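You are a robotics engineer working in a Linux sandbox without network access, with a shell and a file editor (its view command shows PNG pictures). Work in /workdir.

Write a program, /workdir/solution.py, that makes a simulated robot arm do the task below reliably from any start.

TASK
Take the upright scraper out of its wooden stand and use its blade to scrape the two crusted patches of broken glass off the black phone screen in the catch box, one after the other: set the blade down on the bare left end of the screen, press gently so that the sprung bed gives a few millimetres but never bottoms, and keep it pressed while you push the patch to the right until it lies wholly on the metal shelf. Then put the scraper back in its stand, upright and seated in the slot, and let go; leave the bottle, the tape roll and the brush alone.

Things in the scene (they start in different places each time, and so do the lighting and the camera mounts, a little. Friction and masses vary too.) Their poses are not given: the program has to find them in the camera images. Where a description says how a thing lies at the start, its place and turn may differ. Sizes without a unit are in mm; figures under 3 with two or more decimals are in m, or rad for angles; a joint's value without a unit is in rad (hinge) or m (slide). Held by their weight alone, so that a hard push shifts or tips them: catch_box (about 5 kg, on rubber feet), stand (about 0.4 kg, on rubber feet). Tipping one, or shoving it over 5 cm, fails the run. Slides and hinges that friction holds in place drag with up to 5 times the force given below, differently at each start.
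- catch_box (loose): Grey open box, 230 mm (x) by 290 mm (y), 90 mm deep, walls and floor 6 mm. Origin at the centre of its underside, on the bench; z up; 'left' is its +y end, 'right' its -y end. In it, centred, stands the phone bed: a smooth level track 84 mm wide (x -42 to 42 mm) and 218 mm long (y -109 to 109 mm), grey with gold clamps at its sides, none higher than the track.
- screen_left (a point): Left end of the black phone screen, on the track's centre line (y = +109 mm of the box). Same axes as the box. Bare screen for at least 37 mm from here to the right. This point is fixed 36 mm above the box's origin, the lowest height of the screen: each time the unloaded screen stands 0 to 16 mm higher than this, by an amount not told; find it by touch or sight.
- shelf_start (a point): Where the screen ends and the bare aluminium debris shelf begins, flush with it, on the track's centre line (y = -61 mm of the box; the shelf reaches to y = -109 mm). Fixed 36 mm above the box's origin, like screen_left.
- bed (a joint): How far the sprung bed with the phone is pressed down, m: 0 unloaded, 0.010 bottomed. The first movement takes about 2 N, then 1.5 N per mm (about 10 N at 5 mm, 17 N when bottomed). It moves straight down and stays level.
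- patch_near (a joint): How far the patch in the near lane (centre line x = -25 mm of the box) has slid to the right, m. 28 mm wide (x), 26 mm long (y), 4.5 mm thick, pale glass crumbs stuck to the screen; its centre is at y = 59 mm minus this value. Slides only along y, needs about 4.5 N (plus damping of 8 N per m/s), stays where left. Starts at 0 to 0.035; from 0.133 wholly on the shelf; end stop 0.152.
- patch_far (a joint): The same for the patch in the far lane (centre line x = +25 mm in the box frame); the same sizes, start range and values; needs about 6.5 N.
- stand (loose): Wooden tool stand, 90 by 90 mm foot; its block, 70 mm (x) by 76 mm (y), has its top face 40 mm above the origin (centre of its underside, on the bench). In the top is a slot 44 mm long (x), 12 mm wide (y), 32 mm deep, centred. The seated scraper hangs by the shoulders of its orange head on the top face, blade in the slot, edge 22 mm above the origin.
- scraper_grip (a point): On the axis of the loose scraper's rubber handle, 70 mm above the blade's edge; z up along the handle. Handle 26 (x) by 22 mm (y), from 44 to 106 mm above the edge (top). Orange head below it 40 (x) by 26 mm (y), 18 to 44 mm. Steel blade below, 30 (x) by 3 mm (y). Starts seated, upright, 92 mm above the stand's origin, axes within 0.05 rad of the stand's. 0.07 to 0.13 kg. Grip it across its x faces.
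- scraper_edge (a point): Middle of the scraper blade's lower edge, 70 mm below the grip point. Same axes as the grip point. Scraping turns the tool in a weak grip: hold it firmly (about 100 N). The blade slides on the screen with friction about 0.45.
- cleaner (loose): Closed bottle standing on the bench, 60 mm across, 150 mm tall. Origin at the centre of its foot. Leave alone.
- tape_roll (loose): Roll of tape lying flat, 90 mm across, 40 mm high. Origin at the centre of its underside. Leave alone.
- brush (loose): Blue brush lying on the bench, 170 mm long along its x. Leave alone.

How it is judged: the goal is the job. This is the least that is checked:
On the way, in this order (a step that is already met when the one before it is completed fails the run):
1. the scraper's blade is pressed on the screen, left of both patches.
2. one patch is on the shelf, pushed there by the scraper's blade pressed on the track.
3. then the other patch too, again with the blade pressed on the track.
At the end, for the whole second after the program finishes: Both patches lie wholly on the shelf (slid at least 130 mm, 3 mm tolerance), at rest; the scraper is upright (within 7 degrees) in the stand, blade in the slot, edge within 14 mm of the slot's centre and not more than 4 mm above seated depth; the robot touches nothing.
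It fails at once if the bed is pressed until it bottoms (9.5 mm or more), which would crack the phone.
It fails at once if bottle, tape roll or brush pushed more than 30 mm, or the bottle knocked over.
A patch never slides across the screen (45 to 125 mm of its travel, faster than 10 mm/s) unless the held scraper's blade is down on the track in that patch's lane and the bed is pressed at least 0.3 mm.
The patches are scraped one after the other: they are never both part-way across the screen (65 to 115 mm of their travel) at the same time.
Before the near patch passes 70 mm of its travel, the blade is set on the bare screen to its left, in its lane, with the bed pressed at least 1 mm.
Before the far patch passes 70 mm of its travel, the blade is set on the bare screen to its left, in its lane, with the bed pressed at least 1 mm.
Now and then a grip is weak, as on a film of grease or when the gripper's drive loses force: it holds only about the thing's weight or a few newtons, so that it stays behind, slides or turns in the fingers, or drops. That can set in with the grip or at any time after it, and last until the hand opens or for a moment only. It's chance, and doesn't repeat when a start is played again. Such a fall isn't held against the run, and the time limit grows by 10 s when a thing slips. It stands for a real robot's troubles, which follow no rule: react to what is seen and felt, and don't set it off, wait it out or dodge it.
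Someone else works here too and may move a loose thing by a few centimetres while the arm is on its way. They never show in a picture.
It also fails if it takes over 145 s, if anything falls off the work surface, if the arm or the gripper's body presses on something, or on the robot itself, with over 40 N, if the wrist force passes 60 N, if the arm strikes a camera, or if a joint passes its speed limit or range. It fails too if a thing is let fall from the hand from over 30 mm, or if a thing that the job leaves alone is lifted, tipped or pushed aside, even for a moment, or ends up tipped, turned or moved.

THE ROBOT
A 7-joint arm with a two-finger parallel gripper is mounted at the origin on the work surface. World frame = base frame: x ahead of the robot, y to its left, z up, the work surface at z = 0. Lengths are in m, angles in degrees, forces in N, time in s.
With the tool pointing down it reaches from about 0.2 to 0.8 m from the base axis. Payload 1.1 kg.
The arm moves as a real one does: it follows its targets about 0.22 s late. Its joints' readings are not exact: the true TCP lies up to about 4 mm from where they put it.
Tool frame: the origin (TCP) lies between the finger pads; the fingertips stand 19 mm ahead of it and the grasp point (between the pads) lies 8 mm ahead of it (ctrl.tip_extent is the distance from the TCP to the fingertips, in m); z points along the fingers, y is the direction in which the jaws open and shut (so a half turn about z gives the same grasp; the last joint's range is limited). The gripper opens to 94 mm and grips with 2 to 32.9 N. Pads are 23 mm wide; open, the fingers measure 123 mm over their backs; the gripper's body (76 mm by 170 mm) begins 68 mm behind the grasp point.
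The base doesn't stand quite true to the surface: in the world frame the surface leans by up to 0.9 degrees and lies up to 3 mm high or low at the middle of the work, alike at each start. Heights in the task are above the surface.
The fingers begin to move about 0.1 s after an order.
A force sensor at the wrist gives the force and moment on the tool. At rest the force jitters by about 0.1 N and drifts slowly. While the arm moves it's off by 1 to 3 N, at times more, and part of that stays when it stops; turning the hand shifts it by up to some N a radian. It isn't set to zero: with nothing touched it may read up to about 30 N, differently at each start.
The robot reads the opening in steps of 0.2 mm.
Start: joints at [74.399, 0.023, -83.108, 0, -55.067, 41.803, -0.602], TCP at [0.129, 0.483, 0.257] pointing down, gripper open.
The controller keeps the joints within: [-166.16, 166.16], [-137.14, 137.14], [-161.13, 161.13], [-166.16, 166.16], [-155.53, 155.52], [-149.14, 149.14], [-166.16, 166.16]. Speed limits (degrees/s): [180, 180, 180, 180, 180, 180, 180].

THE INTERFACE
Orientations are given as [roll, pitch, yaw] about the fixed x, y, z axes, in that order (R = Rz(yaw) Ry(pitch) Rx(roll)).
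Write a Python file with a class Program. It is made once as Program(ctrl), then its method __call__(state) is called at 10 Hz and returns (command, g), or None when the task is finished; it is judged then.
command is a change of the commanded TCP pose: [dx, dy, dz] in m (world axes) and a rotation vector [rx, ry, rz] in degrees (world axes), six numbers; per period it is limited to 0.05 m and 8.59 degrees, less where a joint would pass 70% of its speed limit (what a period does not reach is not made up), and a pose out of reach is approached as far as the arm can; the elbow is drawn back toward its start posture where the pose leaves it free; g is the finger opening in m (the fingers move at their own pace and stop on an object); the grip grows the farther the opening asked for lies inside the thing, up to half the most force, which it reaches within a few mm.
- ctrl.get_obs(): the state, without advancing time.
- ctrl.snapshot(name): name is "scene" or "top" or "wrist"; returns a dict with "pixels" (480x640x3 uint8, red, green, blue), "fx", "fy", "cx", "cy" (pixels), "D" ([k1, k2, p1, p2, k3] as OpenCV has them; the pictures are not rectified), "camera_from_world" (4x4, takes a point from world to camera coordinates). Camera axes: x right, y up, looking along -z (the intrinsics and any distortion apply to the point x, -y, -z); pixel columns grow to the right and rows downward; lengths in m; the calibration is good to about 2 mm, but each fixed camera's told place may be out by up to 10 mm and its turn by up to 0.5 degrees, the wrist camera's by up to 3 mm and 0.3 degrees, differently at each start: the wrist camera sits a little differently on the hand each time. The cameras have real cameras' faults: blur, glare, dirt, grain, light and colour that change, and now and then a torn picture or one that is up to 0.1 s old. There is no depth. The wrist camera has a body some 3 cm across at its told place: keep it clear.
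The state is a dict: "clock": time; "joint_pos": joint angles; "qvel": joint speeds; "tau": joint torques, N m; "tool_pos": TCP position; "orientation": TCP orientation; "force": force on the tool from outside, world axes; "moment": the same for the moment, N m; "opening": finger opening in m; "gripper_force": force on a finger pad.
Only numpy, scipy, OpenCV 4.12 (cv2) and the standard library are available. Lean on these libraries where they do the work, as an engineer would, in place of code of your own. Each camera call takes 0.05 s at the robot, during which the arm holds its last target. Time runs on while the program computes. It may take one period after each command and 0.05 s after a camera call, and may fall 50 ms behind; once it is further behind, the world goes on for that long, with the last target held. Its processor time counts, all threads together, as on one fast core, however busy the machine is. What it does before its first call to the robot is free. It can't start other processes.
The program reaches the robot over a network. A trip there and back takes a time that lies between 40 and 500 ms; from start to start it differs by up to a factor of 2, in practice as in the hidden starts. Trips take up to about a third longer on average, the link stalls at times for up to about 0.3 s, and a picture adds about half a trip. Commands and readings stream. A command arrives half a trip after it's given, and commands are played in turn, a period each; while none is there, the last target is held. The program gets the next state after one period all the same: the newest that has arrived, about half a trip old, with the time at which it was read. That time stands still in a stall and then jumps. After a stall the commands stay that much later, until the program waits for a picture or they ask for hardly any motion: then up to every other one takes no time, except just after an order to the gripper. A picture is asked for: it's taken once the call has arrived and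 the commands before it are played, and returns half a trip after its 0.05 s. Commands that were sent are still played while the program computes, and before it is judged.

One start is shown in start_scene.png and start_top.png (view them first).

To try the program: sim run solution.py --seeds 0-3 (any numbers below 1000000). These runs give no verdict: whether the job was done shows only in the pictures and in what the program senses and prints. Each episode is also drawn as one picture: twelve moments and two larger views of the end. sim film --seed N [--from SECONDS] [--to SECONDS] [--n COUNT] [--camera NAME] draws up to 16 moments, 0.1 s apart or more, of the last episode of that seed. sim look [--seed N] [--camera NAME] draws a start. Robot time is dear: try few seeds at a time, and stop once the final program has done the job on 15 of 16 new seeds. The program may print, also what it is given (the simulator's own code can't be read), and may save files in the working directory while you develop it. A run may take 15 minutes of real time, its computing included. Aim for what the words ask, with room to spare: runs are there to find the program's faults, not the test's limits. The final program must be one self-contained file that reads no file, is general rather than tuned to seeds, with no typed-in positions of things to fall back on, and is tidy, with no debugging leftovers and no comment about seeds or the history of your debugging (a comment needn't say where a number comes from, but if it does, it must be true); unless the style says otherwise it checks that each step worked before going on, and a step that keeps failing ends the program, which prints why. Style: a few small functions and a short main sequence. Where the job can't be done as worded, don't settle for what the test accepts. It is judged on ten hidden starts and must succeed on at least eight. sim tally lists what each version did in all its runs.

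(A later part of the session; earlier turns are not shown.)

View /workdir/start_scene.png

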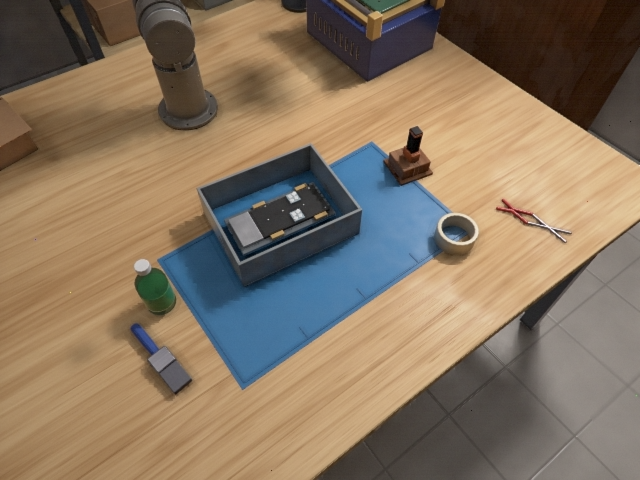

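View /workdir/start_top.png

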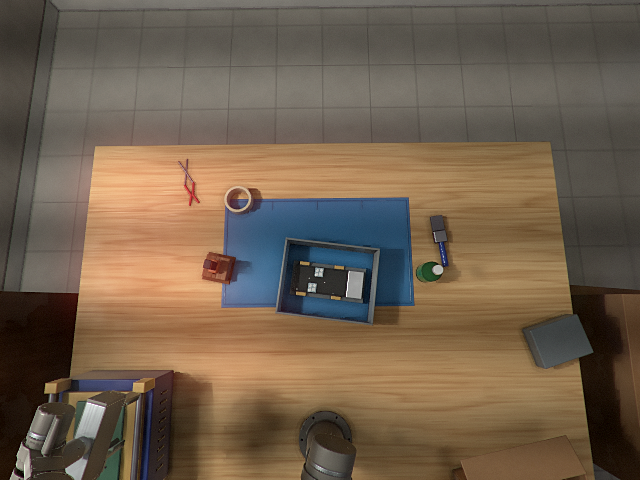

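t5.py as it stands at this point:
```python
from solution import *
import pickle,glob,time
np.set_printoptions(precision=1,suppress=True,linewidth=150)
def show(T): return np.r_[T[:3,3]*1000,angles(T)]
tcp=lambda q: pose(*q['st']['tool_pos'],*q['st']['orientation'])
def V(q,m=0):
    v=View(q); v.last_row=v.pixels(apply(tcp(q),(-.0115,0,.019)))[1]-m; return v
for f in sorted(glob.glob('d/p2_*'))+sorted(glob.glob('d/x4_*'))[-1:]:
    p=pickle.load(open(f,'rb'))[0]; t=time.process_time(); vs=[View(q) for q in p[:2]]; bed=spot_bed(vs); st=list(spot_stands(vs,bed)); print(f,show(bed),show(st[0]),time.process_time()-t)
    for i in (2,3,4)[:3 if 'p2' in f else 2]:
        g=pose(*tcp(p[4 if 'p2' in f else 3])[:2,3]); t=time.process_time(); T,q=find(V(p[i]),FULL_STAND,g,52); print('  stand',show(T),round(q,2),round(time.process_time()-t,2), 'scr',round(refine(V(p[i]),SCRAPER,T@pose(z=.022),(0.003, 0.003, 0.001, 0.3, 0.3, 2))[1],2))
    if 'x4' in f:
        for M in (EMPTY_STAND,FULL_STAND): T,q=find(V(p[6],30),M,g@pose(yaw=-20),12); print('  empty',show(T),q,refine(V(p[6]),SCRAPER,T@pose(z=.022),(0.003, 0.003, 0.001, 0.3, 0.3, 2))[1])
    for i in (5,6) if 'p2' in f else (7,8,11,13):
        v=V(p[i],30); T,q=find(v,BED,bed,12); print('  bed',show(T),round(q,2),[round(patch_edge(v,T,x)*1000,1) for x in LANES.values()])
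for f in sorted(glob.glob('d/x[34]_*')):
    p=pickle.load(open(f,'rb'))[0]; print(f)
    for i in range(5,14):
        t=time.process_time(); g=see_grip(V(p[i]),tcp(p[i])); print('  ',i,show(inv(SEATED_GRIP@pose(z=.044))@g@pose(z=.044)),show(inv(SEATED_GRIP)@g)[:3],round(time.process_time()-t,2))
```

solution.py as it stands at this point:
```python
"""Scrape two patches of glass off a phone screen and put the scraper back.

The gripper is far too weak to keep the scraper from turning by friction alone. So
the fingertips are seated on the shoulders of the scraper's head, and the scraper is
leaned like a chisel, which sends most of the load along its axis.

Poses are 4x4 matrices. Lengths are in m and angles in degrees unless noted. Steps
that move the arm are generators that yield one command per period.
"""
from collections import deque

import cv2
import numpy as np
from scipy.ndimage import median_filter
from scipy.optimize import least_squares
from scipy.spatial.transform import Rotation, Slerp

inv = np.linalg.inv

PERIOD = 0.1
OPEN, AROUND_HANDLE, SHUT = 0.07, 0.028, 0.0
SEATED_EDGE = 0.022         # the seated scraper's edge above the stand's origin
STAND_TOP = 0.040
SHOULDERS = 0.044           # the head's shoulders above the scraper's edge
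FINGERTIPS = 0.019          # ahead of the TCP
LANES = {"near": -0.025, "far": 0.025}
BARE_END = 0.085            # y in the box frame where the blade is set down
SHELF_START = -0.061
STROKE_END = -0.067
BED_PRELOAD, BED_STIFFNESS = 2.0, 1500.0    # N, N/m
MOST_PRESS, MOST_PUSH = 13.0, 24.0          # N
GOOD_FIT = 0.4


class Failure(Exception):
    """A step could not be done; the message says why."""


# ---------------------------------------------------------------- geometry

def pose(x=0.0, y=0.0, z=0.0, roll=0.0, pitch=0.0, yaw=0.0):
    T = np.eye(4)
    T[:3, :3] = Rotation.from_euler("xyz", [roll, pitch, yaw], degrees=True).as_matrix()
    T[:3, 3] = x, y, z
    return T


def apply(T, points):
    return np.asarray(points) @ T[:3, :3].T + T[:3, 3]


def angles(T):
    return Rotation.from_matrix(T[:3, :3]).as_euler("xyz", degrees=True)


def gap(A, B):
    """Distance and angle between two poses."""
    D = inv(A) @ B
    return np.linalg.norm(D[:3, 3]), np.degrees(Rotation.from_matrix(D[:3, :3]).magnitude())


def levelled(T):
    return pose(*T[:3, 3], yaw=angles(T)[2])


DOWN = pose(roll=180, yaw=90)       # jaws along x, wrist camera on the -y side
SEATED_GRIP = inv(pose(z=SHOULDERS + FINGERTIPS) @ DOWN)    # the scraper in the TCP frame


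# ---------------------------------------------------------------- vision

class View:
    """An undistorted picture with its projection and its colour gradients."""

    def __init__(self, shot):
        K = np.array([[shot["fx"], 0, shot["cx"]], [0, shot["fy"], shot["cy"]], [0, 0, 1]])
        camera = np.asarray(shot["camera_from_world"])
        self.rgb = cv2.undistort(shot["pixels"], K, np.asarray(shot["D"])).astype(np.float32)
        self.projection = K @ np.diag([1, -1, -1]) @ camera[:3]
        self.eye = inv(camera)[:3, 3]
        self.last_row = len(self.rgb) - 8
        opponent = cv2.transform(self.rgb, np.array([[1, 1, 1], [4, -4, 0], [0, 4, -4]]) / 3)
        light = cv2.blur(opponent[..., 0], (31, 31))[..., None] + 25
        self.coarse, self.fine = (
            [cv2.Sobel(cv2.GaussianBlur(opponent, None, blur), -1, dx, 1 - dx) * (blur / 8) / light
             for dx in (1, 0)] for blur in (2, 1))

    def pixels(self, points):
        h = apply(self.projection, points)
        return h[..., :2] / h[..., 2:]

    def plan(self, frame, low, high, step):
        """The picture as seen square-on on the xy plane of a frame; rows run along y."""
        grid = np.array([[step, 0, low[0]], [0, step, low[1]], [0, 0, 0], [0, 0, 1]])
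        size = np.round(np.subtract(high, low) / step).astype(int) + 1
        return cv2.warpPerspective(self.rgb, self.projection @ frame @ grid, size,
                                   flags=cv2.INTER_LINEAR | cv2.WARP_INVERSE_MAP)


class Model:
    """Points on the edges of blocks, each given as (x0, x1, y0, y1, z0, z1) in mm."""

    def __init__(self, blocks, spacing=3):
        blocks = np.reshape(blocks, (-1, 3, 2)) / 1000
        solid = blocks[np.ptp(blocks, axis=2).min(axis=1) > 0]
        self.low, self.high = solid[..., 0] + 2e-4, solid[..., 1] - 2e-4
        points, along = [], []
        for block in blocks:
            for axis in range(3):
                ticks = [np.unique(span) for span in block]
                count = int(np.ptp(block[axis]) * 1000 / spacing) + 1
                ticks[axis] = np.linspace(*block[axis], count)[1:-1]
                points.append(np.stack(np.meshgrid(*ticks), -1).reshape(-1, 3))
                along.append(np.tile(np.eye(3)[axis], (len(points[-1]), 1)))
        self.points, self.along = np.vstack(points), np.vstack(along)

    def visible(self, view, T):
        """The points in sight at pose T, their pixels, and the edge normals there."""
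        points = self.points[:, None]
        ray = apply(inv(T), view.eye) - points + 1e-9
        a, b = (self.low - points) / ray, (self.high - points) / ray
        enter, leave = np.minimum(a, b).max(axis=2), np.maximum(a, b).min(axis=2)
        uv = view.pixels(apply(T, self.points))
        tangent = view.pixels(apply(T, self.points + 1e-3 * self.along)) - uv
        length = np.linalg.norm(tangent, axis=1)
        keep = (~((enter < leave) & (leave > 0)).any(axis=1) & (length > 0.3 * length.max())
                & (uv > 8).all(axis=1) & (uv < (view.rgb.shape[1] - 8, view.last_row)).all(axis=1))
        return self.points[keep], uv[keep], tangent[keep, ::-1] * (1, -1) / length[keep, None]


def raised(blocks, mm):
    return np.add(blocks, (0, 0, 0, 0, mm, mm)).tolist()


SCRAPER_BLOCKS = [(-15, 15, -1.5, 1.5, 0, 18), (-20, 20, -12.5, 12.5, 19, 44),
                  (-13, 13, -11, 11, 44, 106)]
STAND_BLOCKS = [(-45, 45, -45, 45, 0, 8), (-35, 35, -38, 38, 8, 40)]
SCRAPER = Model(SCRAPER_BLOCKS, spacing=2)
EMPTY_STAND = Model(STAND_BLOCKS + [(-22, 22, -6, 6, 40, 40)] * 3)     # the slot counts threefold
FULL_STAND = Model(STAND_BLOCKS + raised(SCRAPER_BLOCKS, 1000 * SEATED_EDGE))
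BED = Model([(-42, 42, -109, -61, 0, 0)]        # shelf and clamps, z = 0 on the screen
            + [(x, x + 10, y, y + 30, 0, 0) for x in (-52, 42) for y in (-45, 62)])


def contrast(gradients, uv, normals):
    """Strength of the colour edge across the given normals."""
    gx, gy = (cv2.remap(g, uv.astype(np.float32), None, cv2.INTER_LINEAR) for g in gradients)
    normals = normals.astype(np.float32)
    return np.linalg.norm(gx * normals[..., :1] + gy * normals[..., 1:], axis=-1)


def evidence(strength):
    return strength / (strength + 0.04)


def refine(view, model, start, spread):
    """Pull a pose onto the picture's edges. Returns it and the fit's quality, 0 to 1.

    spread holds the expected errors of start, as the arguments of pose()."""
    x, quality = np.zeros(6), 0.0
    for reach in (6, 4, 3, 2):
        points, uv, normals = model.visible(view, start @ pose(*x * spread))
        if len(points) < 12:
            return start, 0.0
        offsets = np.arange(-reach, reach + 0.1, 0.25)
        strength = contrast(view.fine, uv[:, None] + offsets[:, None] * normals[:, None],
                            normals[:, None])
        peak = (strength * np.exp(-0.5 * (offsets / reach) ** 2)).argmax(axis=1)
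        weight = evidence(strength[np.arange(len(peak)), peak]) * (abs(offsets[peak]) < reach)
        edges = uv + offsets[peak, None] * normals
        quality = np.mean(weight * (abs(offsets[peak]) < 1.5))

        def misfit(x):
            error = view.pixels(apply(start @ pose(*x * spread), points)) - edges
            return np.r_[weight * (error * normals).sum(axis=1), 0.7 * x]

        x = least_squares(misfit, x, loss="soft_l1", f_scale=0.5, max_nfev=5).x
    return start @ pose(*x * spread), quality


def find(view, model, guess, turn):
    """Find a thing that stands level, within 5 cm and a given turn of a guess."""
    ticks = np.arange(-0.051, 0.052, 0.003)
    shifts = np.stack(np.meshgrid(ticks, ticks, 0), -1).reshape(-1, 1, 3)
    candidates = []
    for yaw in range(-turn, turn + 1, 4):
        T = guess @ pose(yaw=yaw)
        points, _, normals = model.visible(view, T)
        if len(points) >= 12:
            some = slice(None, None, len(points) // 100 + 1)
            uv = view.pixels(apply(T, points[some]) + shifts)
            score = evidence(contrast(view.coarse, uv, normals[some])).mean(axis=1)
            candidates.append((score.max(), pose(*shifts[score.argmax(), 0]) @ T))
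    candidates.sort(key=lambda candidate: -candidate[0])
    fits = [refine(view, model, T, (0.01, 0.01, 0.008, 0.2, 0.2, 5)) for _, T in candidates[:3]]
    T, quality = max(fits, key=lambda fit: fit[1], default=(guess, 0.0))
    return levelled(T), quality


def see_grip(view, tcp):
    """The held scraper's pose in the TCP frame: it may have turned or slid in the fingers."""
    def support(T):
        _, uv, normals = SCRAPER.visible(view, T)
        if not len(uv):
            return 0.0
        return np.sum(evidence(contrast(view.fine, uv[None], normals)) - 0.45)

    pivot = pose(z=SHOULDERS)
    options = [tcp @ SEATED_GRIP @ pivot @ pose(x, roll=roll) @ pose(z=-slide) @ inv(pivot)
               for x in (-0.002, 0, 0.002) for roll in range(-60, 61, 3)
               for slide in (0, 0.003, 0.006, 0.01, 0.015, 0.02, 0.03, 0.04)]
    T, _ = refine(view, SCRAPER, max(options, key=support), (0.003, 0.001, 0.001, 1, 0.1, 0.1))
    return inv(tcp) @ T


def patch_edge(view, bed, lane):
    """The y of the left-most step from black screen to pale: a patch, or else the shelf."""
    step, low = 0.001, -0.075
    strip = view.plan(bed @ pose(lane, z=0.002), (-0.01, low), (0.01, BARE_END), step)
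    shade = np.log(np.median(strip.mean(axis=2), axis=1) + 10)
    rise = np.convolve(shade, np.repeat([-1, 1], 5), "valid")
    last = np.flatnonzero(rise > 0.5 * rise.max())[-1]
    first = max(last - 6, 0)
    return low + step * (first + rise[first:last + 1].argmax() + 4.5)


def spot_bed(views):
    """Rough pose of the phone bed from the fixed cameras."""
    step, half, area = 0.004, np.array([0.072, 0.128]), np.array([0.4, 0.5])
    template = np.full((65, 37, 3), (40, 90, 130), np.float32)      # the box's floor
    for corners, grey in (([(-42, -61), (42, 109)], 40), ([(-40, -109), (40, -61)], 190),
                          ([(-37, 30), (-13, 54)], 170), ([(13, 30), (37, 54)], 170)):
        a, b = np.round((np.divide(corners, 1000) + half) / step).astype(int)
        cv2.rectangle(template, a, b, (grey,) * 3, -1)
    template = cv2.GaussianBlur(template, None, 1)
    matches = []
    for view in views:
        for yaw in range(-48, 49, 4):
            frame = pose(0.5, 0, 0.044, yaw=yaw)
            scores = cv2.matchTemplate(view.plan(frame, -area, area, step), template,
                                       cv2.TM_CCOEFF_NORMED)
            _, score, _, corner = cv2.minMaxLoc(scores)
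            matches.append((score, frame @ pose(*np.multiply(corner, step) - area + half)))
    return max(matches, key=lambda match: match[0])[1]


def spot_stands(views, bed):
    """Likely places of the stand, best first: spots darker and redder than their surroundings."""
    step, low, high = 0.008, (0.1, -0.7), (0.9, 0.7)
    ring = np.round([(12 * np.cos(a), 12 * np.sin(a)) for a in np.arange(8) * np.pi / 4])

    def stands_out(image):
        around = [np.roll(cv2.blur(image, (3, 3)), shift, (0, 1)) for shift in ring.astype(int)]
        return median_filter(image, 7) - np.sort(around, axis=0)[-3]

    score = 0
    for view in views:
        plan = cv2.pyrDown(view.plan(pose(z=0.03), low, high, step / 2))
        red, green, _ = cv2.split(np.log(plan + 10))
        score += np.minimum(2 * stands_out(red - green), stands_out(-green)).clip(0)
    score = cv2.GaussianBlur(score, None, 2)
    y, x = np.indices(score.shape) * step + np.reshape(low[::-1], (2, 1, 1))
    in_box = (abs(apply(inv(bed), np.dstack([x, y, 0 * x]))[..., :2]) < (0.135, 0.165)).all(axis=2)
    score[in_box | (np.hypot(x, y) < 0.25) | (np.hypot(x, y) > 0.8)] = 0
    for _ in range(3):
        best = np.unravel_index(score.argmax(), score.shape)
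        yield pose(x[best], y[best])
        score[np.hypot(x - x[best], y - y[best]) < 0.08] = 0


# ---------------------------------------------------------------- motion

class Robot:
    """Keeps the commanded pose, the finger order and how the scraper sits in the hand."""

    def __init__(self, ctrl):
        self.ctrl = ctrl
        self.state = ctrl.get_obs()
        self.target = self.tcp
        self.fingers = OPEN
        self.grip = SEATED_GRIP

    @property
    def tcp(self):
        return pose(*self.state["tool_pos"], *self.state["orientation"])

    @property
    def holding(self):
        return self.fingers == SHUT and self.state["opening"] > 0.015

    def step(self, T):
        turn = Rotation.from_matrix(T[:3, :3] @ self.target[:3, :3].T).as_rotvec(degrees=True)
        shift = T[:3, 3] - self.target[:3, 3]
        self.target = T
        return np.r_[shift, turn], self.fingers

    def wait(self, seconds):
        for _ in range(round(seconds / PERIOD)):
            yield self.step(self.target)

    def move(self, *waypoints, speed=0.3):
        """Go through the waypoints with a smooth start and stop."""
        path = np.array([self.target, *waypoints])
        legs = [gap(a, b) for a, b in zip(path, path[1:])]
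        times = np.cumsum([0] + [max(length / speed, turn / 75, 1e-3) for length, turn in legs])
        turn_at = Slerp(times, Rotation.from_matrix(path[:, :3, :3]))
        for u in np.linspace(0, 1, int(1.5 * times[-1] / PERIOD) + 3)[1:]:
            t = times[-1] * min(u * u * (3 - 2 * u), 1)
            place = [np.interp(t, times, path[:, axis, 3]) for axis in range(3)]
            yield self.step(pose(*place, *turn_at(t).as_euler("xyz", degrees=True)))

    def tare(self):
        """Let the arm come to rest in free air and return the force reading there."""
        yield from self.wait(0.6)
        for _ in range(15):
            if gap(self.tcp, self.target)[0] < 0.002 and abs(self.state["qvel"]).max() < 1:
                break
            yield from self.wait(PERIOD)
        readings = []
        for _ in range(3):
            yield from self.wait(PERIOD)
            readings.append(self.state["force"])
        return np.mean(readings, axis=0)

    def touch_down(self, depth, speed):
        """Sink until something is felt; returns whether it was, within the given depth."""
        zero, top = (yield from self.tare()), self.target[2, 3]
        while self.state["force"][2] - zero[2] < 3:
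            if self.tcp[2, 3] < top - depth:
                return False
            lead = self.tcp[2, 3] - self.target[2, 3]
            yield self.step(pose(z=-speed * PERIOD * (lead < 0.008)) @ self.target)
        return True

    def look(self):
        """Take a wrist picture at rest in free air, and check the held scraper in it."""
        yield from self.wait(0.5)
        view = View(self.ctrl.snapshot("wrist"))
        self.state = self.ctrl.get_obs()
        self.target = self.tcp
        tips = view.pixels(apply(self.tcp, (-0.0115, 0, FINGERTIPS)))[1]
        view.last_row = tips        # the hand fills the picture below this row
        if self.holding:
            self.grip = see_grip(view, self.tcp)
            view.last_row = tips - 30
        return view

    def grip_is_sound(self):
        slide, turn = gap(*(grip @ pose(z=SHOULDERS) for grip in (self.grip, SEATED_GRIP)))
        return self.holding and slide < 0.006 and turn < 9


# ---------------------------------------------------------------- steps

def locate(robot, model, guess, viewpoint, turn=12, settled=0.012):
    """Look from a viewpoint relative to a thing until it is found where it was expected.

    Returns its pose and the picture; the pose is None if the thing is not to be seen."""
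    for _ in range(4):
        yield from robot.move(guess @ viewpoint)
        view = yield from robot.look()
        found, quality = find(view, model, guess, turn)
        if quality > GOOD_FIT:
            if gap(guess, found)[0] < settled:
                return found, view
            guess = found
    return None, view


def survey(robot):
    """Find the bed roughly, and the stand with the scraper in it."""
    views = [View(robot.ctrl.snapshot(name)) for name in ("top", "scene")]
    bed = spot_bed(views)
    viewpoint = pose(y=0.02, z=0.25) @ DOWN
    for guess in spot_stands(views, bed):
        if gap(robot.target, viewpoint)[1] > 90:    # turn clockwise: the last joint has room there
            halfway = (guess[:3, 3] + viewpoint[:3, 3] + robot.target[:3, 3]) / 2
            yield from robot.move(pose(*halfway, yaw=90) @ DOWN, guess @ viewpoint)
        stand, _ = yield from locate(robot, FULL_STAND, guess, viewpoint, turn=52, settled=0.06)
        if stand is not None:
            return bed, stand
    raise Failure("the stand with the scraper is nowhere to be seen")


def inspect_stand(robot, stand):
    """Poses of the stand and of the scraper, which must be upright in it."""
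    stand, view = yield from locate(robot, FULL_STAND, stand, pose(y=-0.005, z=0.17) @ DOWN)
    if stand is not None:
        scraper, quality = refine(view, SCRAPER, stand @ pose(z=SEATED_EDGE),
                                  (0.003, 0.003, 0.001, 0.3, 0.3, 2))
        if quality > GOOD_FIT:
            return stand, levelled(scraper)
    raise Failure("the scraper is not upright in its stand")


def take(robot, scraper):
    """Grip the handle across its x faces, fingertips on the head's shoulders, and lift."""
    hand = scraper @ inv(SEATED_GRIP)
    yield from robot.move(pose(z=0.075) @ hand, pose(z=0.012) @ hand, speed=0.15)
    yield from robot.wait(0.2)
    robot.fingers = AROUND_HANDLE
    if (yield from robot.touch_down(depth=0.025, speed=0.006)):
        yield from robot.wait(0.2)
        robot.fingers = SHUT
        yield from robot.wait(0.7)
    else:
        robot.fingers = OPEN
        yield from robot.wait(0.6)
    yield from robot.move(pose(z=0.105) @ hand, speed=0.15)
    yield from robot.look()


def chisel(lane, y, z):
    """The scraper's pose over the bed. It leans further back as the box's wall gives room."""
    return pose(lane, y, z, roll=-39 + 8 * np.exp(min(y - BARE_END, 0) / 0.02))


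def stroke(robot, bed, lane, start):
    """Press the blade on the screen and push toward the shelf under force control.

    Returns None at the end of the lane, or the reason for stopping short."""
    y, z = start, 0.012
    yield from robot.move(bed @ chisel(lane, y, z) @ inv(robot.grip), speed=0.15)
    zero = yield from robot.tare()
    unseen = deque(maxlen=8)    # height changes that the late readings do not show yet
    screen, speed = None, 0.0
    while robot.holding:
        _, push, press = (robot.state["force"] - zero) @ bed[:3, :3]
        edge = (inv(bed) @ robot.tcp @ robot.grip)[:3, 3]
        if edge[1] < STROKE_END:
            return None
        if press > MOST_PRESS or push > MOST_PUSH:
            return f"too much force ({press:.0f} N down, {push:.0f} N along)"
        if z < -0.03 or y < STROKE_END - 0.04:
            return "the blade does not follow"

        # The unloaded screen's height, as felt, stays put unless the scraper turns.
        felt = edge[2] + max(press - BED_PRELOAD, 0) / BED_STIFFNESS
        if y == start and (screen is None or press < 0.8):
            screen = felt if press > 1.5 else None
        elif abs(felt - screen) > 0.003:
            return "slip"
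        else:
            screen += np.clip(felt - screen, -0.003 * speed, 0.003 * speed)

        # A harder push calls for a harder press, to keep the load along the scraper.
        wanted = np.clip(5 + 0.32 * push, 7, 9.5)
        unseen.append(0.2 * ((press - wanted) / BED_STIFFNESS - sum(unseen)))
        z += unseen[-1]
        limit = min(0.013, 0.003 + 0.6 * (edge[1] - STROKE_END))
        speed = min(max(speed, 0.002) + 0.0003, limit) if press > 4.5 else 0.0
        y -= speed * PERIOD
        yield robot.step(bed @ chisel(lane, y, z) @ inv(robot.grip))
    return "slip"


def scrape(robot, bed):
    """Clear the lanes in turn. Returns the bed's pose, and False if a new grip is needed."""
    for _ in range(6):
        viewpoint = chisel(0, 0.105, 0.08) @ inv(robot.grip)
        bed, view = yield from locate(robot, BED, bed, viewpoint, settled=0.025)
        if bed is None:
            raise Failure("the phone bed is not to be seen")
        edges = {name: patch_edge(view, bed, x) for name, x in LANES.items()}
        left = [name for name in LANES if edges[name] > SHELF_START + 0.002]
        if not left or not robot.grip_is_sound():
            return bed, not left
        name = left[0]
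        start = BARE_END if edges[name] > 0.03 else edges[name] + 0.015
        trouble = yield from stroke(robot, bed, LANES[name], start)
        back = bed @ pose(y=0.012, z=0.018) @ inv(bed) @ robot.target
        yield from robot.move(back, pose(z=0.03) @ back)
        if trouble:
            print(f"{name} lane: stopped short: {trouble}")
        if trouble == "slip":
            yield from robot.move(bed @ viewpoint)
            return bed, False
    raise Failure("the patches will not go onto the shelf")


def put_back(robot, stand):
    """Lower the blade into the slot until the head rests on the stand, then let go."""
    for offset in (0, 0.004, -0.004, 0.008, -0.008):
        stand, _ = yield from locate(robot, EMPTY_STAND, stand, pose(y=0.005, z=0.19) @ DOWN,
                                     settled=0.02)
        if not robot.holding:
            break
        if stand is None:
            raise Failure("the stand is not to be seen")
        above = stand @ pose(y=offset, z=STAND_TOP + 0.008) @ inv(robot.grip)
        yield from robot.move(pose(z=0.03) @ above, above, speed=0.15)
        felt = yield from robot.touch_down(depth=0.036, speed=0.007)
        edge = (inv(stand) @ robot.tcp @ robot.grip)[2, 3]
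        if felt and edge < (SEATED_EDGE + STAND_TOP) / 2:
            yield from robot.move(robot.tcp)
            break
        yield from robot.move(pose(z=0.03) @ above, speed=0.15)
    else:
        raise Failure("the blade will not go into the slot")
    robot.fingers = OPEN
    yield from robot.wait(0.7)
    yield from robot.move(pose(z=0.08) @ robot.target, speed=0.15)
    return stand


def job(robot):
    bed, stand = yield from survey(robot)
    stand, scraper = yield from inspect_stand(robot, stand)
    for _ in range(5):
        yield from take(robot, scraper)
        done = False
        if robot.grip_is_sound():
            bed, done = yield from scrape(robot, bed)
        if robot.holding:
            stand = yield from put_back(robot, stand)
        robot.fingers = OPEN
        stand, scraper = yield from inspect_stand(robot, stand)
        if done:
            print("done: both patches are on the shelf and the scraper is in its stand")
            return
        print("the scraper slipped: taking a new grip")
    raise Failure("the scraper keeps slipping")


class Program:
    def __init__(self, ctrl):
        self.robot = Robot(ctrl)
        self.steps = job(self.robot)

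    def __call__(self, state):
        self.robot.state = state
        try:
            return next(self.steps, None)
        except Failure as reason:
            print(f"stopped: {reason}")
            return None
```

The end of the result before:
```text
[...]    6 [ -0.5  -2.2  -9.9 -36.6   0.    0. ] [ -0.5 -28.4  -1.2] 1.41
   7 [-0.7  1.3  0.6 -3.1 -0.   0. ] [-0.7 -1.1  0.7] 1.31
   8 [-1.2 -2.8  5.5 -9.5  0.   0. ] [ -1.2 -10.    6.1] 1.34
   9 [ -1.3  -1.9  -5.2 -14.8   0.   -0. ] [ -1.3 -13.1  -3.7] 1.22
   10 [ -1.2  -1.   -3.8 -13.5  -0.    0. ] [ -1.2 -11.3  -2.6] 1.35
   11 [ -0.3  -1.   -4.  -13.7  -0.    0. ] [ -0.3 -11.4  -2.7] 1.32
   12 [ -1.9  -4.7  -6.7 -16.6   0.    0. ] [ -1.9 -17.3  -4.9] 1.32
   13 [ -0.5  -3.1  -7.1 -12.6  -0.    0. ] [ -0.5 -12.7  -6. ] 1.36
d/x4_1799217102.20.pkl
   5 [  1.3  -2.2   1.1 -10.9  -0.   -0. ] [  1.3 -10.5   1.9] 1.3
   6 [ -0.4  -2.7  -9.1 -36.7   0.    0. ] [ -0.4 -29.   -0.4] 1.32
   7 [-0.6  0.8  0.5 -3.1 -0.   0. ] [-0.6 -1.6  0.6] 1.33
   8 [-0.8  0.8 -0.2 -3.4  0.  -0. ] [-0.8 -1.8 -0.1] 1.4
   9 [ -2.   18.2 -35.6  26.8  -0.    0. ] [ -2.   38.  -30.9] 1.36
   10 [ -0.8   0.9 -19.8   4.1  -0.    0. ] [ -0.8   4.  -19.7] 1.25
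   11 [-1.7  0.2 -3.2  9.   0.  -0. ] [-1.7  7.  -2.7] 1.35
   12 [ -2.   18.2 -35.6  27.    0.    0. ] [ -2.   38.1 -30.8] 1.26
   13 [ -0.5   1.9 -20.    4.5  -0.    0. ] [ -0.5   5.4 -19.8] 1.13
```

```bash
cd /workdir; python3 - <<'E'
s=open('solution.py').read()
a=s.index("def see_grip"); b=s.index("def patch_edge")
s=s[:a]+'''def see_grip(view, tcp):
    """The held scraper's pose in the TCP frame, from where its orange parts show.

    Between the pads it can only turn about the jaws' axis and slide."""
    seated, pivot = tcp @ SEATED_GRIP, pose(z=SHOULDERS + 0.004)
    column, row = view.pixels(apply(seated, (0, -0.0115, SHOULDERS))).astype(int)
    corner = np.array([column - 75, row - 130])
    red, green, _ = cv2.split(np.log(view.rgb[corner[1]:row + 14, corner[0]:column + 75] + 10))
    redness = cv2.GaussianBlur(red - green, None, 1)
    ground = max(np.percentile(redness[:-20, np.r_[:15, -15:0]], 60), 0)
    threshold = max(ground + 0.1, (ground + np.percentile(redness[:, 55:95], 97)) / 2)
    orange = np.clip((redness - threshold) / 0.08, -1, 1)

    def outline(T, block):
        corners = np.stack(np.meshgrid(*np.reshape(block, (3, 2)) / 1000), -1).reshape(-1, 3)
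        return cv2.convexHull(np.int32(8 * (view.pixels(apply(T, corners)) - corner)))

    pads = [(outline(seated, (x, x + 12, -11.5, 11.5, 44, 96)), 0) for x in (-25, 13)]

    def match(change):
        T = seated @ moved(*change)
        parts = [(outline(T, block), is_orange) for block, is_orange in SCRAPER_PARTS]
        mask = np.zeros(orange.shape, np.uint8)
        for hull, is_orange in parts + pads:
            cv2.fillConvexPoly(mask, hull, is_orange, shift=3)
        return orange[mask > 0].sum() - 2 * abs(change[0]) - 4000 * abs(change[1])

    def moved(turn, slide):
        return pivot @ pose(roll=turn) @ pose(z=-slide) @ inv(pivot)

    turn, slide = max(product(range(-48, 49, 4), np.arange(0, 0.045, 0.004)), key=match)
    nearby = product(turn + np.arange(-4, 5), slide + np.arange(-4, 5) / 1000)
    return SEATED_GRIP @ moved(*max(nearby, key=match))


'''+s[b:]
s=s.replace("from collections import deque\n","from collections import deque\nfrom itertools import product\n")
s=s.replace("STAND_BLOCKS = [","SCRAPER_PARTS = [(SCRAPER_BLOCKS[1], 1), (SCRAPER_BLOCKS[2], 0),       # block, is it orange?\n                 ((-13, 13, -11.5, -11, 97, 103), 1)]\nSTAND_BLOCKS = [")
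s=s.replace("(0.01, BARE_END), step)","(0.01, 0.08), step)")
open('solution.py','w').write(s)
t=open('t5.py').read(); t=t[:t.index("for f in sorted(glob.glob('d/p2")]+t[t.index("for f in sorted(glob.glob('d/x[34]"):]
open('t6.py','w').write(t)
E
python3 t6.py
```

```text
d/x3_1799216476.70.pkl
   5 [ -0.   -1.9  -5.8 -11.    0.    0. ] [ -0.  -10.3  -5. ] 0.27
   6 [-0.  -0.8 -7.  -4.   0.   0. ] [-0.  -3.8 -6.9] 0.26
   7 [-0.  -0.8 -5.  -5.   0.   0. ] [-0.  -4.6 -4.8] 0.26
   8 [ -0.   -1.7  -4.8 -11.    0.    0. ] [ -0.  -10.1  -4. ] 0.28
   9 [ 0.   1.7  0.4 25.   0.   0. ] [ 0.  20.3  4.5] 0.27
   10 [ 0.   1.7  0.4 25.   0.   0. ] [ 0.  20.3  4.5] 0.28
   11 [  0.   -7.8 -40.3 -10.    0.    0. ] [  0.  -15.5 -39.6] 0.26
   12 [ 0.   3.9  0.9 52.   0.   0. ] [ 0.  38.6 17.8] 0.26
   13 [-0.   3.1  1.5 51.   0.   0. ] [-0.  37.3 17.8] 0.28
d/x4_1799216729.02.pkl
   5 [ -0.   -0.4   2.  -12.    0.    0. ] [ 0.  -9.6  3. ] 0.27
   6 [-0. -0.  4. -3.  0.  0.] [-0.  -2.3  4.1] 0.28
   7 [ 0.  0.  4. -4.  0.  0.] [-0.  -3.1  4.1] 0.28
   8 [  0.  -0.   4. -16.   0.   0.] [  0.  -12.1   5.7] 0.27
   9 [ -0.   -2.7  -2.4 -23.    0.    0. ] [ -0.  -19.9   1.1] 0.27
   10 [ -0.   -1.5  -0.8 -17.    0.    0. ] [ -0.  -14.3   1.1] 0.27
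   11 [ -0.   -2.   -0.6 -24.    0.    0. ] [ -0.  -19.9   3.2] 0.27
   12 [  0.   -4.1  -6.2 -22.    0.    0. ] [  0.  -20.6  -3. ] 0.27
   13 [ -0.   -2.6  -3.6 -19.    0.    0. ] [ -0.  -16.9  -1.2] 0.28
d/x4_1799217102.20.pkl
   5 [ -0.   -0.4   2.  -12.    0.    0. ] [ 0.  -9.6  3. ] 0.28
   6 [-0.  -0.1  3.  -3.   0.   0. ] [-0.  -2.4  3.1] 0.26
   7 [ 0.  0.  4. -4.  0.  0.] [-0.  -3.1  4.1] 0.25
   8 [ 0. -0.  4. -8.  0.  0.] [-0.  -6.1  4.4] 0.26
   9 [0. 0. 4. 1. 0. 0.] [-0.   0.8  4. ] 0.27
   10 [0. 0. 4. 6. 0. 0.] [0.  4.6 4.2] 0.27
   11 [0. 0. 4. 0. 0. 0.] [0. 0. 4.] 0.27
   12 [0. 0. 4. 8. 0. 0.] [-0.   6.1  4.4] 0.25
   13 [0. 0. 4. 8. 0. 0.] [-0.   6.1  4.4] 0.25
```

```bash
cd /workdir; python3 - <<'E'
s=open('solution.py').read()
s=s.replace("    orange = np.clip((redness - threshold) / 0.08, -1, 1)\n","    orange = np.clip((redness - threshold) / 0.08, -1, 1)\n    view.dbg=(orange,corner,ground,threshold)\n")
open('sol_dbg.py','w').write(s)
t=open('t6.py').read().replace('from solution','from sol_dbg'); t=t[:t.index("for f in sorted")]+'''
o=[]
for f in sorted(glob.glob('d/x[34]_*')):
    p=pickle.load(open(f,'rb'))[0]; r=[];r2=[]
    for i in range(6,14):
        v=V(p[i]); g=see_grip(v,tcp(p[i])); m,c,a,b=v.dbg; print(round(a,2),round(b,2),end=' | ')
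        r.append(cv2.cvtColor((m*127+128).astype('u1'),cv2.COLOR_GRAY2BGR)); r2.append(v.rgb[c[1]:c[1]+144,c[0]:c[0]+150,::-1].astype('u1'))
    o+=[np.hstack(r2),np.hstack(r)]
cv2.imwrite('d/m.png',cv2.resize(np.vstack(o),None,fx=1.6,fy=1.6))
'''
open('t7.py','w').write(t)
E
python3 t7.py
```

View /workdir/d/m.png

```text
0 0.34 | 0.04 0.35 | 0 0.26 | 0 0.32 | 0 0.28 | 0 0.25 | 0.05 0.3 | 0.05 0.3 | 0 0.33 | 0.04 0.35 | 0.04 0.3 | 0.03 0.3 | 0.01 0.33 | 0 0.29 | 0.04 0.31 | 0.0 0.32 | 0 0.33 | 0.04 0.33 | 0.01 0.27 | 0 0.28 | 0.0 0.3 | 0.05 0.32 | 0 0.27 | 0 0.28 |
```

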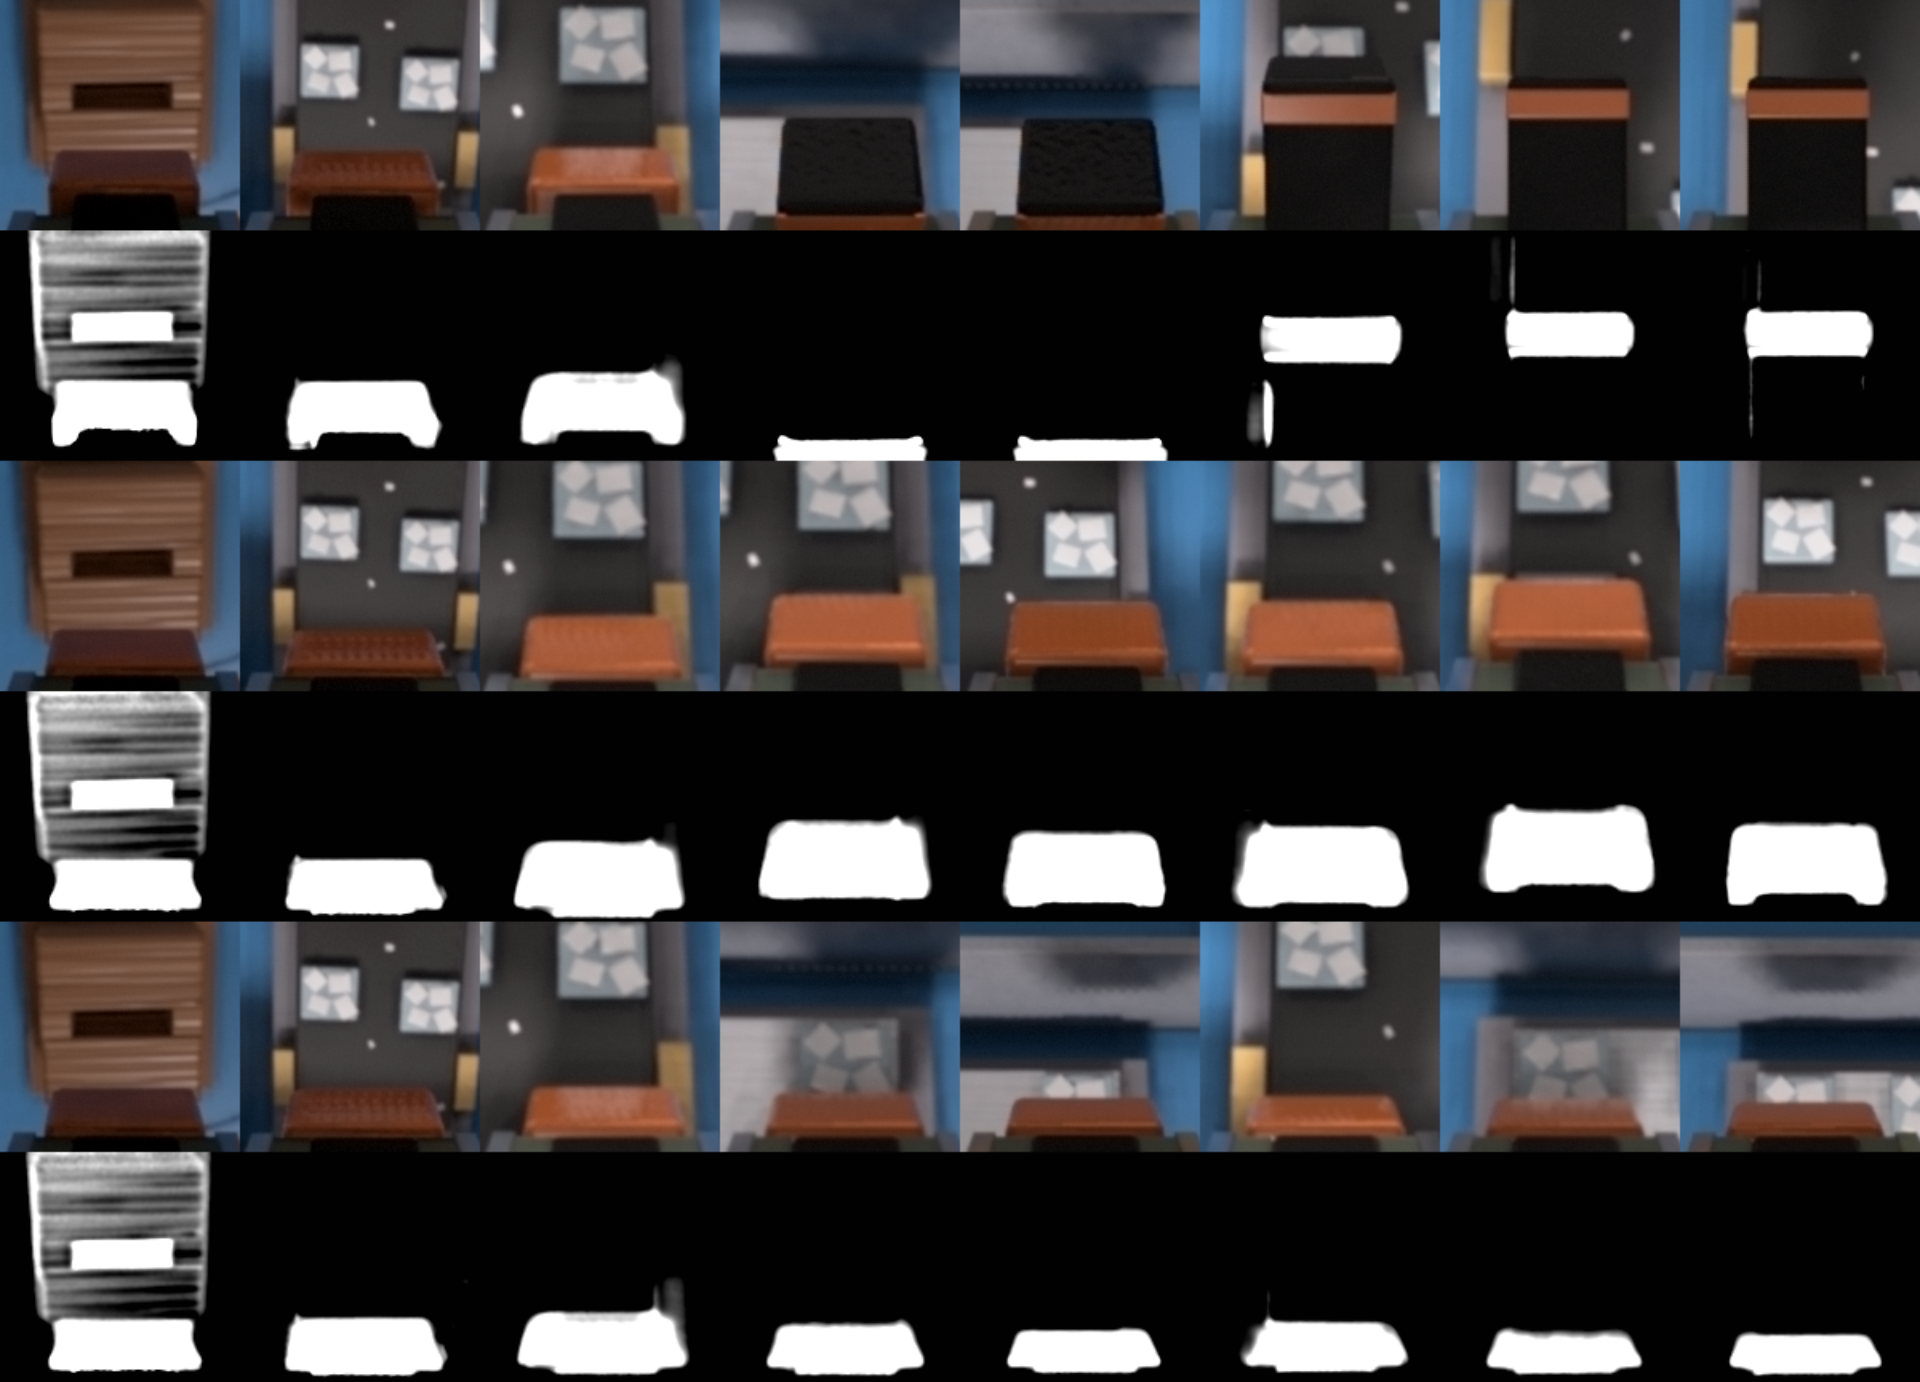

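```bash
cd /workdir; python3 - <<'E'
s=open('solution.py').read()
s=s.replace("    orange = np.clip((redness - threshold) / 0.08, -1, 1)\n","""    too_dark = np.percentile(red[redness >= min(threshold, redness.max())], 50) - 0.45
    orange = np.clip(np.minimum(redness - threshold, red - too_dark) / 0.08, -1, 1)
""")
s=s.replace("slide + np.arange(-4, 5) / 1000)","np.maximum(slide + np.arange(-4, 5) / 1000, 0))")
s=s.replace("""    yield from robot.move(pose(z=0.105) @ hand, speed=0.15)
""","""    yield from robot.move(pose(z=0.09) @ hand, scraper @ OVER_STAND, speed=0.2)
""").replace("pose(y=0.005, z=0.19) @ DOWN,\n                                     settled=0.02)","OVER_STAND,\n                                     settled=0.02)").replace("scraper @ OVER_STAND","scraper @ pose(z=-SEATED_EDGE) @ OVER_STAND")
s=s.replace("# the scraper in the TCP frame\n","# the scraper in the TCP frame\nOVER_STAND = pose(y=0.045, z=0.2) @ DOWN    # sees the stand and the held scraper apart\n")
open('solution.py','w').write(s)
E
python3 t6.py
cat > dbg_tail.py <<'E'

# ---- debug wrapper
import pickle,time
np.set_printoptions(precision=1,suppress=True,linewidth=170)
LOG=[];PICS=[];TAG=['']
def show(T): return None if T is None else np.r_[T[:3,3]*1000,angles(T)]
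def now(): return f"{LOG[-1]['clock']:.1f}" if LOG else '0'
def wrap(name):
    f=globals()[name]
    def g(*a,**k):
        TAG[0]=name; r=yield from f(*a,**k)
        if name in('stroke','put_back','take','scrape'): print(now(),name,'->',r if name=='stroke' else '')
        return r
    globals()[name]=g
for n in STEPS: wrap(n)
_find=find
def find(v,m,g,t):
    T,q=_find(v,m,g,t); print(now(),' find',[k for k in('BED','FULL_STAND','EMPTY_STAND') if globals()[k] is m][0],show(T)[[0,1,2,5]],round(q,2)); return T,q
_sg=see_grip
def see_grip(v,t):
    g=_sg(v,t); print(now(),' grip',show(inv(SEATED_GRIP)@g)[1:4]); return g
_pe=patch_edge
def patch_edge(*a):
    r=_pe(*a); print('       patch',round(r*1000,1)); return r
_rf=refine
def refine(v,m,*a):
    T,q=_rf(v,m,*a)
    if m is SCRAPER: print('       scraper',show(T),round(q,2))
    return T,q
_stroke=stroke
def stroke(robot,bed,*a):
    i=len(LOG); r=yield from _stroke(robot,bed,*a)
    L=LOG[i:]; E=np.array([(inv(bed)@pose(*s['tool_pos'],*s['orientation'])@robot.grip)[:3,3] for s in L])*1000
    k=np.argmax(E[:,2]<13.5)+3; F=(np.array([s['force'] for s in L])-L[min(k,len(L)-1)]['force'])@bed[:3,:3]; mv=E[:,1]<a[1]*1000-3; mv[:k]=False
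    c=k+np.argmax(F[k:,2]>1.5)
    if mv.any(): print(f'       contact z {E[c,2]:.1f} N {F[mv,2].min():.1f}..{F[k:,2].max():.1f} H med {np.median(F[mv,1]):.1f} max {F[k:,1].max():.1f} zmin {E[:,2].min():.1f} end {E[-1]}')
    STROKES.append((np.array([s['clock'] for s in L]),E,F)); return r
STROKES=[]
class Ctl:
    def __init__(s,c): s.c=c; s.get_obs=c.get_obs
    def snapshot(s,n):
        p=s.c.snapshot(n); PICS.append(dict(p,name=n,st=s.c.get_obs(),tag=TAG[0])); return p
_P=Program
class Program(_P):
    def __init__(s,c): super().__init__(Ctl(c))
    def __call__(s,st):
        LOG.append(dict(st,cmd=s.robot.target,tag=TAG[0]))
        try: r=super().__call__(st)
        except Exception: s.save(); raise
        if r is None or 143<st['clock']<143.15: s.save()
        return r
    def save(s):
        f=f'd/r_{time.time():.2f}.pkl'; pickle.dump((PICS,LOG,STROKES),open(f,'wb')); print(f,'j7 max',max(l['joint_pos'][6] for l in LOG))
E
cat > mk.sh <<'E'
(cat solution.py; echo "STEPS=['survey','inspect_stand','take','stroke','scrape','put_back']"; cat dbg_tail.py $1) > run_dbg.py
E
sh mk.sh; sim run run_dbg.py --seeds 3,39
```

```text
d/x3_1799216476.70.pkl
   5 [ 0.  -1.7 -7.9 -8.   0.   0. ] [-0.  -7.8 -7.5] 0.64
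   6 [ -0.   -0.5 -10.   -2.    0.    0. ] [ -0.  -2. -10.] 0.58
   7 [ 0.  -0.5 -9.  -2.   0.   0. ] [ 0. -2. -9.] 0.6
   8 [ 0.  -0.9 -9.  -4.   0.   0. ] [-0.  -4.  -8.9] 0.5
   9 [ 0.   1.7  0.4 25.   0.   0. ] [ 0.  20.3  4.5] 0.5
   10 [ 0.   1.7  0.4 25.   0.   0. ] [ 0.  20.3  4.5] 0.49
   11 [ 0.   5.5 -0.3 52.   0.   0. ] [-0.  40.2 16.6] 0.5
   12 [ 0.   4.7  0.3 52.   0.   0. ] [-0.  39.4 17.2] 0.48
   13 [-0.   3.1  1.5 51.   0.   0. ] [-0.  37.3 17.8] 0.45
d/x4_1799216729.02.pkl
   5 [-0.  -0.3  0.  -5.   0.   0. ] [-0.  -4.2  0.2] 0.42
   6 [0.  0.1 0.  1.  0.  0. ] [0.  0.8 0. ] 0.45
   7 [0.  0.1 0.  1.  0.  0. ] [0.  0.8 0. ] 0.46
   8 [-0.  -0.6  0.  -8.   0.   0. ] [-0.  -6.7  0.5] 0.47
   9 [  0.   -2.6  -4.6 -17.    0.    0. ] [  0.  -15.5  -2.7] 0.47
   10 [ -0.   -1.8  -3.8 -13.    0.    0. ] [ -0.  -11.7  -2.7] 0.49
   11 [  0.   -1.8  -2.8 -15.    0.    0. ] [  0.  -13.2  -1.3] 0.48
   12 [  0.   -4.1  -9.4 -17.    0.    0. ] [  0.  -17.   -7.5] 0.46
   13 [  0.   -2.7  -7.7 -13.    0.    0. ] [ -0.  -12.6  -6.6] 0.49
d/x4_1799217102.20.pkl
   5 [-0.  -0.3  0.  -5.   0.   0. ] [-0.  -4.2  0.2] 0.46
   6 [0. 0. 0. 0. 0. 0.] [0. 0. 0.] 0.49
   7 [0. 0. 0. 0. 0. 0.] [0. 0. 0.] 0.49
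   8 [-0.  -0.1  0.  -1.   0.   0. ] [-0.  -0.8  0. ] 0.47
   9 [0.  0.3 0.  5.  0.  0. ] [-0.   4.2  0.2] 0.39
   10 [0.  0.6 0.  9.  0.  0. ] [-0.   7.5  0.6] 0.37
   11 [0.  0.4 0.  6.  0.  0. ] [-0.   5.   0.3] 0.44
   12 [ 0.   0.8  0.1 11.   0.   0. ] [0.  9.2 0.9] 0.46
   13 [ 0.   0.8  0.1 11.   0.   0. ] [0.  9.2 0.9] 0.47
seed 3: ran (28.38 s, 0.88 s of it while the program computed)
  peaks (forces smoothed over 0.04 s; joint_speed as a share of its limit): {'wrist_N': 17.69, 'joint_speed': 0.27}; upsets: ['catch_box was moved 25 mm at 9.6 s']
  printed:
    5.6  find FULL_STAND [572.3 237.1   2.4 -19.8] 0.7
    7.5  find FULL_STAND [572.6 237.4   0.5 -20.3] 0.67
           scraper [574.1 240.3  14.8   0.9  -0.  -19.3] 0.72
    14.7  grip [  1. -11.   1.]
    14.7 take -> 
    16.3  grip [ 1. -8.  1.]
    16.3  find EMPTY_STAND [571.3 235.6   4.9 -19.1] 0.75
    25.3 put_back -> 
    26.0  find FULL_STAND [571.7 235.7   2.1 -19.4] 0.56
           scraper [571.1 234.7  23.4   0.2   0.  -18.9] 0.32
    stopped: the scraper is not upright in its stand
    d/r_1799217834.19.pkl j7 max 135.28696087426016
seed 39: stopped at 165.01 s: out of time (165.01 s, 3.08 s of it while the program computed)
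  peaks (forces smoothed over 0.04 s; joint_speed as a share of its limit): {'wrist_N': 22.77, 'joint_speed': 0.32}
  printed:
    5.6  find FULL_STAND [455.5 410.5   7.6 -13.4] 0.5
    7.6  find FULL_STAND [455.  414.8  -0.7 -15. ] 0.5
           scraper [457.  419.4  10.1   1.    0.3 -14.8] 0.74
    14.3  grip [ -1.1 -16.   -1. ]
    14.3 take -> 
    15.8  grip [ -1.1 -14.   -1. ]
    15.8  find EMPTY_STAND [452.4 413.   -6.3 -14.9] 0.56
    26.9 put_back -> 
    27.6  find FULL_STAND [450.8 409.7  -9.9 -14.6] 0.51
           scraper [451.8 411.9  10.4   0.3   0.  -14.9] 0.74
    the scraper slipped: taking a new grip
    34.1  grip [ 0. -3.  0.]
    34.1 take -> 
    37.1  grip [-1.7 -1.  -2. ]
    37.1  find BED [571.7  54.7  46.3  -6.6] 0.82
           patch 61.5
           patch 61.5
    51.7 stroke -> too much force (13 N down, 15 N along)
           contact z -6.2 N 7.0..13.1 H med 2.3 max 15.0 zmin -12.5 end [-21.4  50.8 -12.5]
    near lane: stopped short: too much force (13 N down, 15 N along)
    53.0  grip [0.8 0.  1. ]
    53.0  find BED [571.2  54.1  45.9  -6.6] 0.81
           patch 50.5
           patch 61.5
    79.3 stroke -> None
           contact z -4.5 N 3.8..11.1 H med 14.4 max 15.2 zmin -10.9 end [-21.3 -67.2  -8.8]
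    81.2  grip [ 1.7 -1.   2. ]
    81.2  find BED [571.4  54.4  45.7  -6.5] 0.8
           patch -58.5
           patch 61.5
    92.8 stroke -> slip
    near lane: stopped short: slip
    94.2 scrape -> 
    96.2  grip [ 0. -3.  0.]
    96.2  find EMPTY_STAND [452.1 411.5  -5.  -14.2] 0.55
    106.1 put_back -> 
    106.8  find FULL_STAND [452.4 412.9 -10.1 -15.2] 0.52
           scraper [454.3 415.    9.4   0.1   0.2 -11.7] 0.76
    the scraper slipped: taking a new grip
    113.5  grip [-1. -7. -1.]
    113.5 take -> 
    115.0  grip [-1. -8. -1.]
    115.0  find EMPTY_STAND [451.9 410.5  -6.1 -14.2] 0.55
    125.4 put_back -> 
    126.1  find FULL_STAND [452.9 411.8  -8.3 -14.3] 0.49
           scraper [452.9 411.8  10.1   0.5   0.2 -10.7] 0.77
    the scraper slipped: taking a new grip
    132.7  grip [-1. -9. -1.]
    132.7 take -> 
    134.3  grip [-0. -7.  0.]
    134.3  find EMPTY_STAND [450.8 407.3  -5.7 -13.1] 0.57
    141.6  grip [  0. -12.   0.]
    141.6  find EMPTY_STAND [450.9 408.4  -6.9 -13.3] 0.54
    d/r_1799218106.09.pkl j7 max 149.26464300713067
    152.5 put_back -> 
    153.3  find FULL_STAND [452.6 417.7 -14.3 -13.7] 0.52
           scraper [453.1 415.8   7.7   0.9   0.5 -13.2] 0.75
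    the scraper slipped: taking a new grip
    159.5  grip [ -3.1 -11.9  -3. ]
    159.5 take -> 
    161.0  grip [ -2.1 -11.   -2. ]
    161.0  find EMPTY_STAND [450.6 407.2  -5.6 -13.3] 0.55
seed 3 drawn, picture: /workdir/pics/film_17_3.png
seed 39 drawn, picture: /workdir/pics/film_17_39.png
2 run
```

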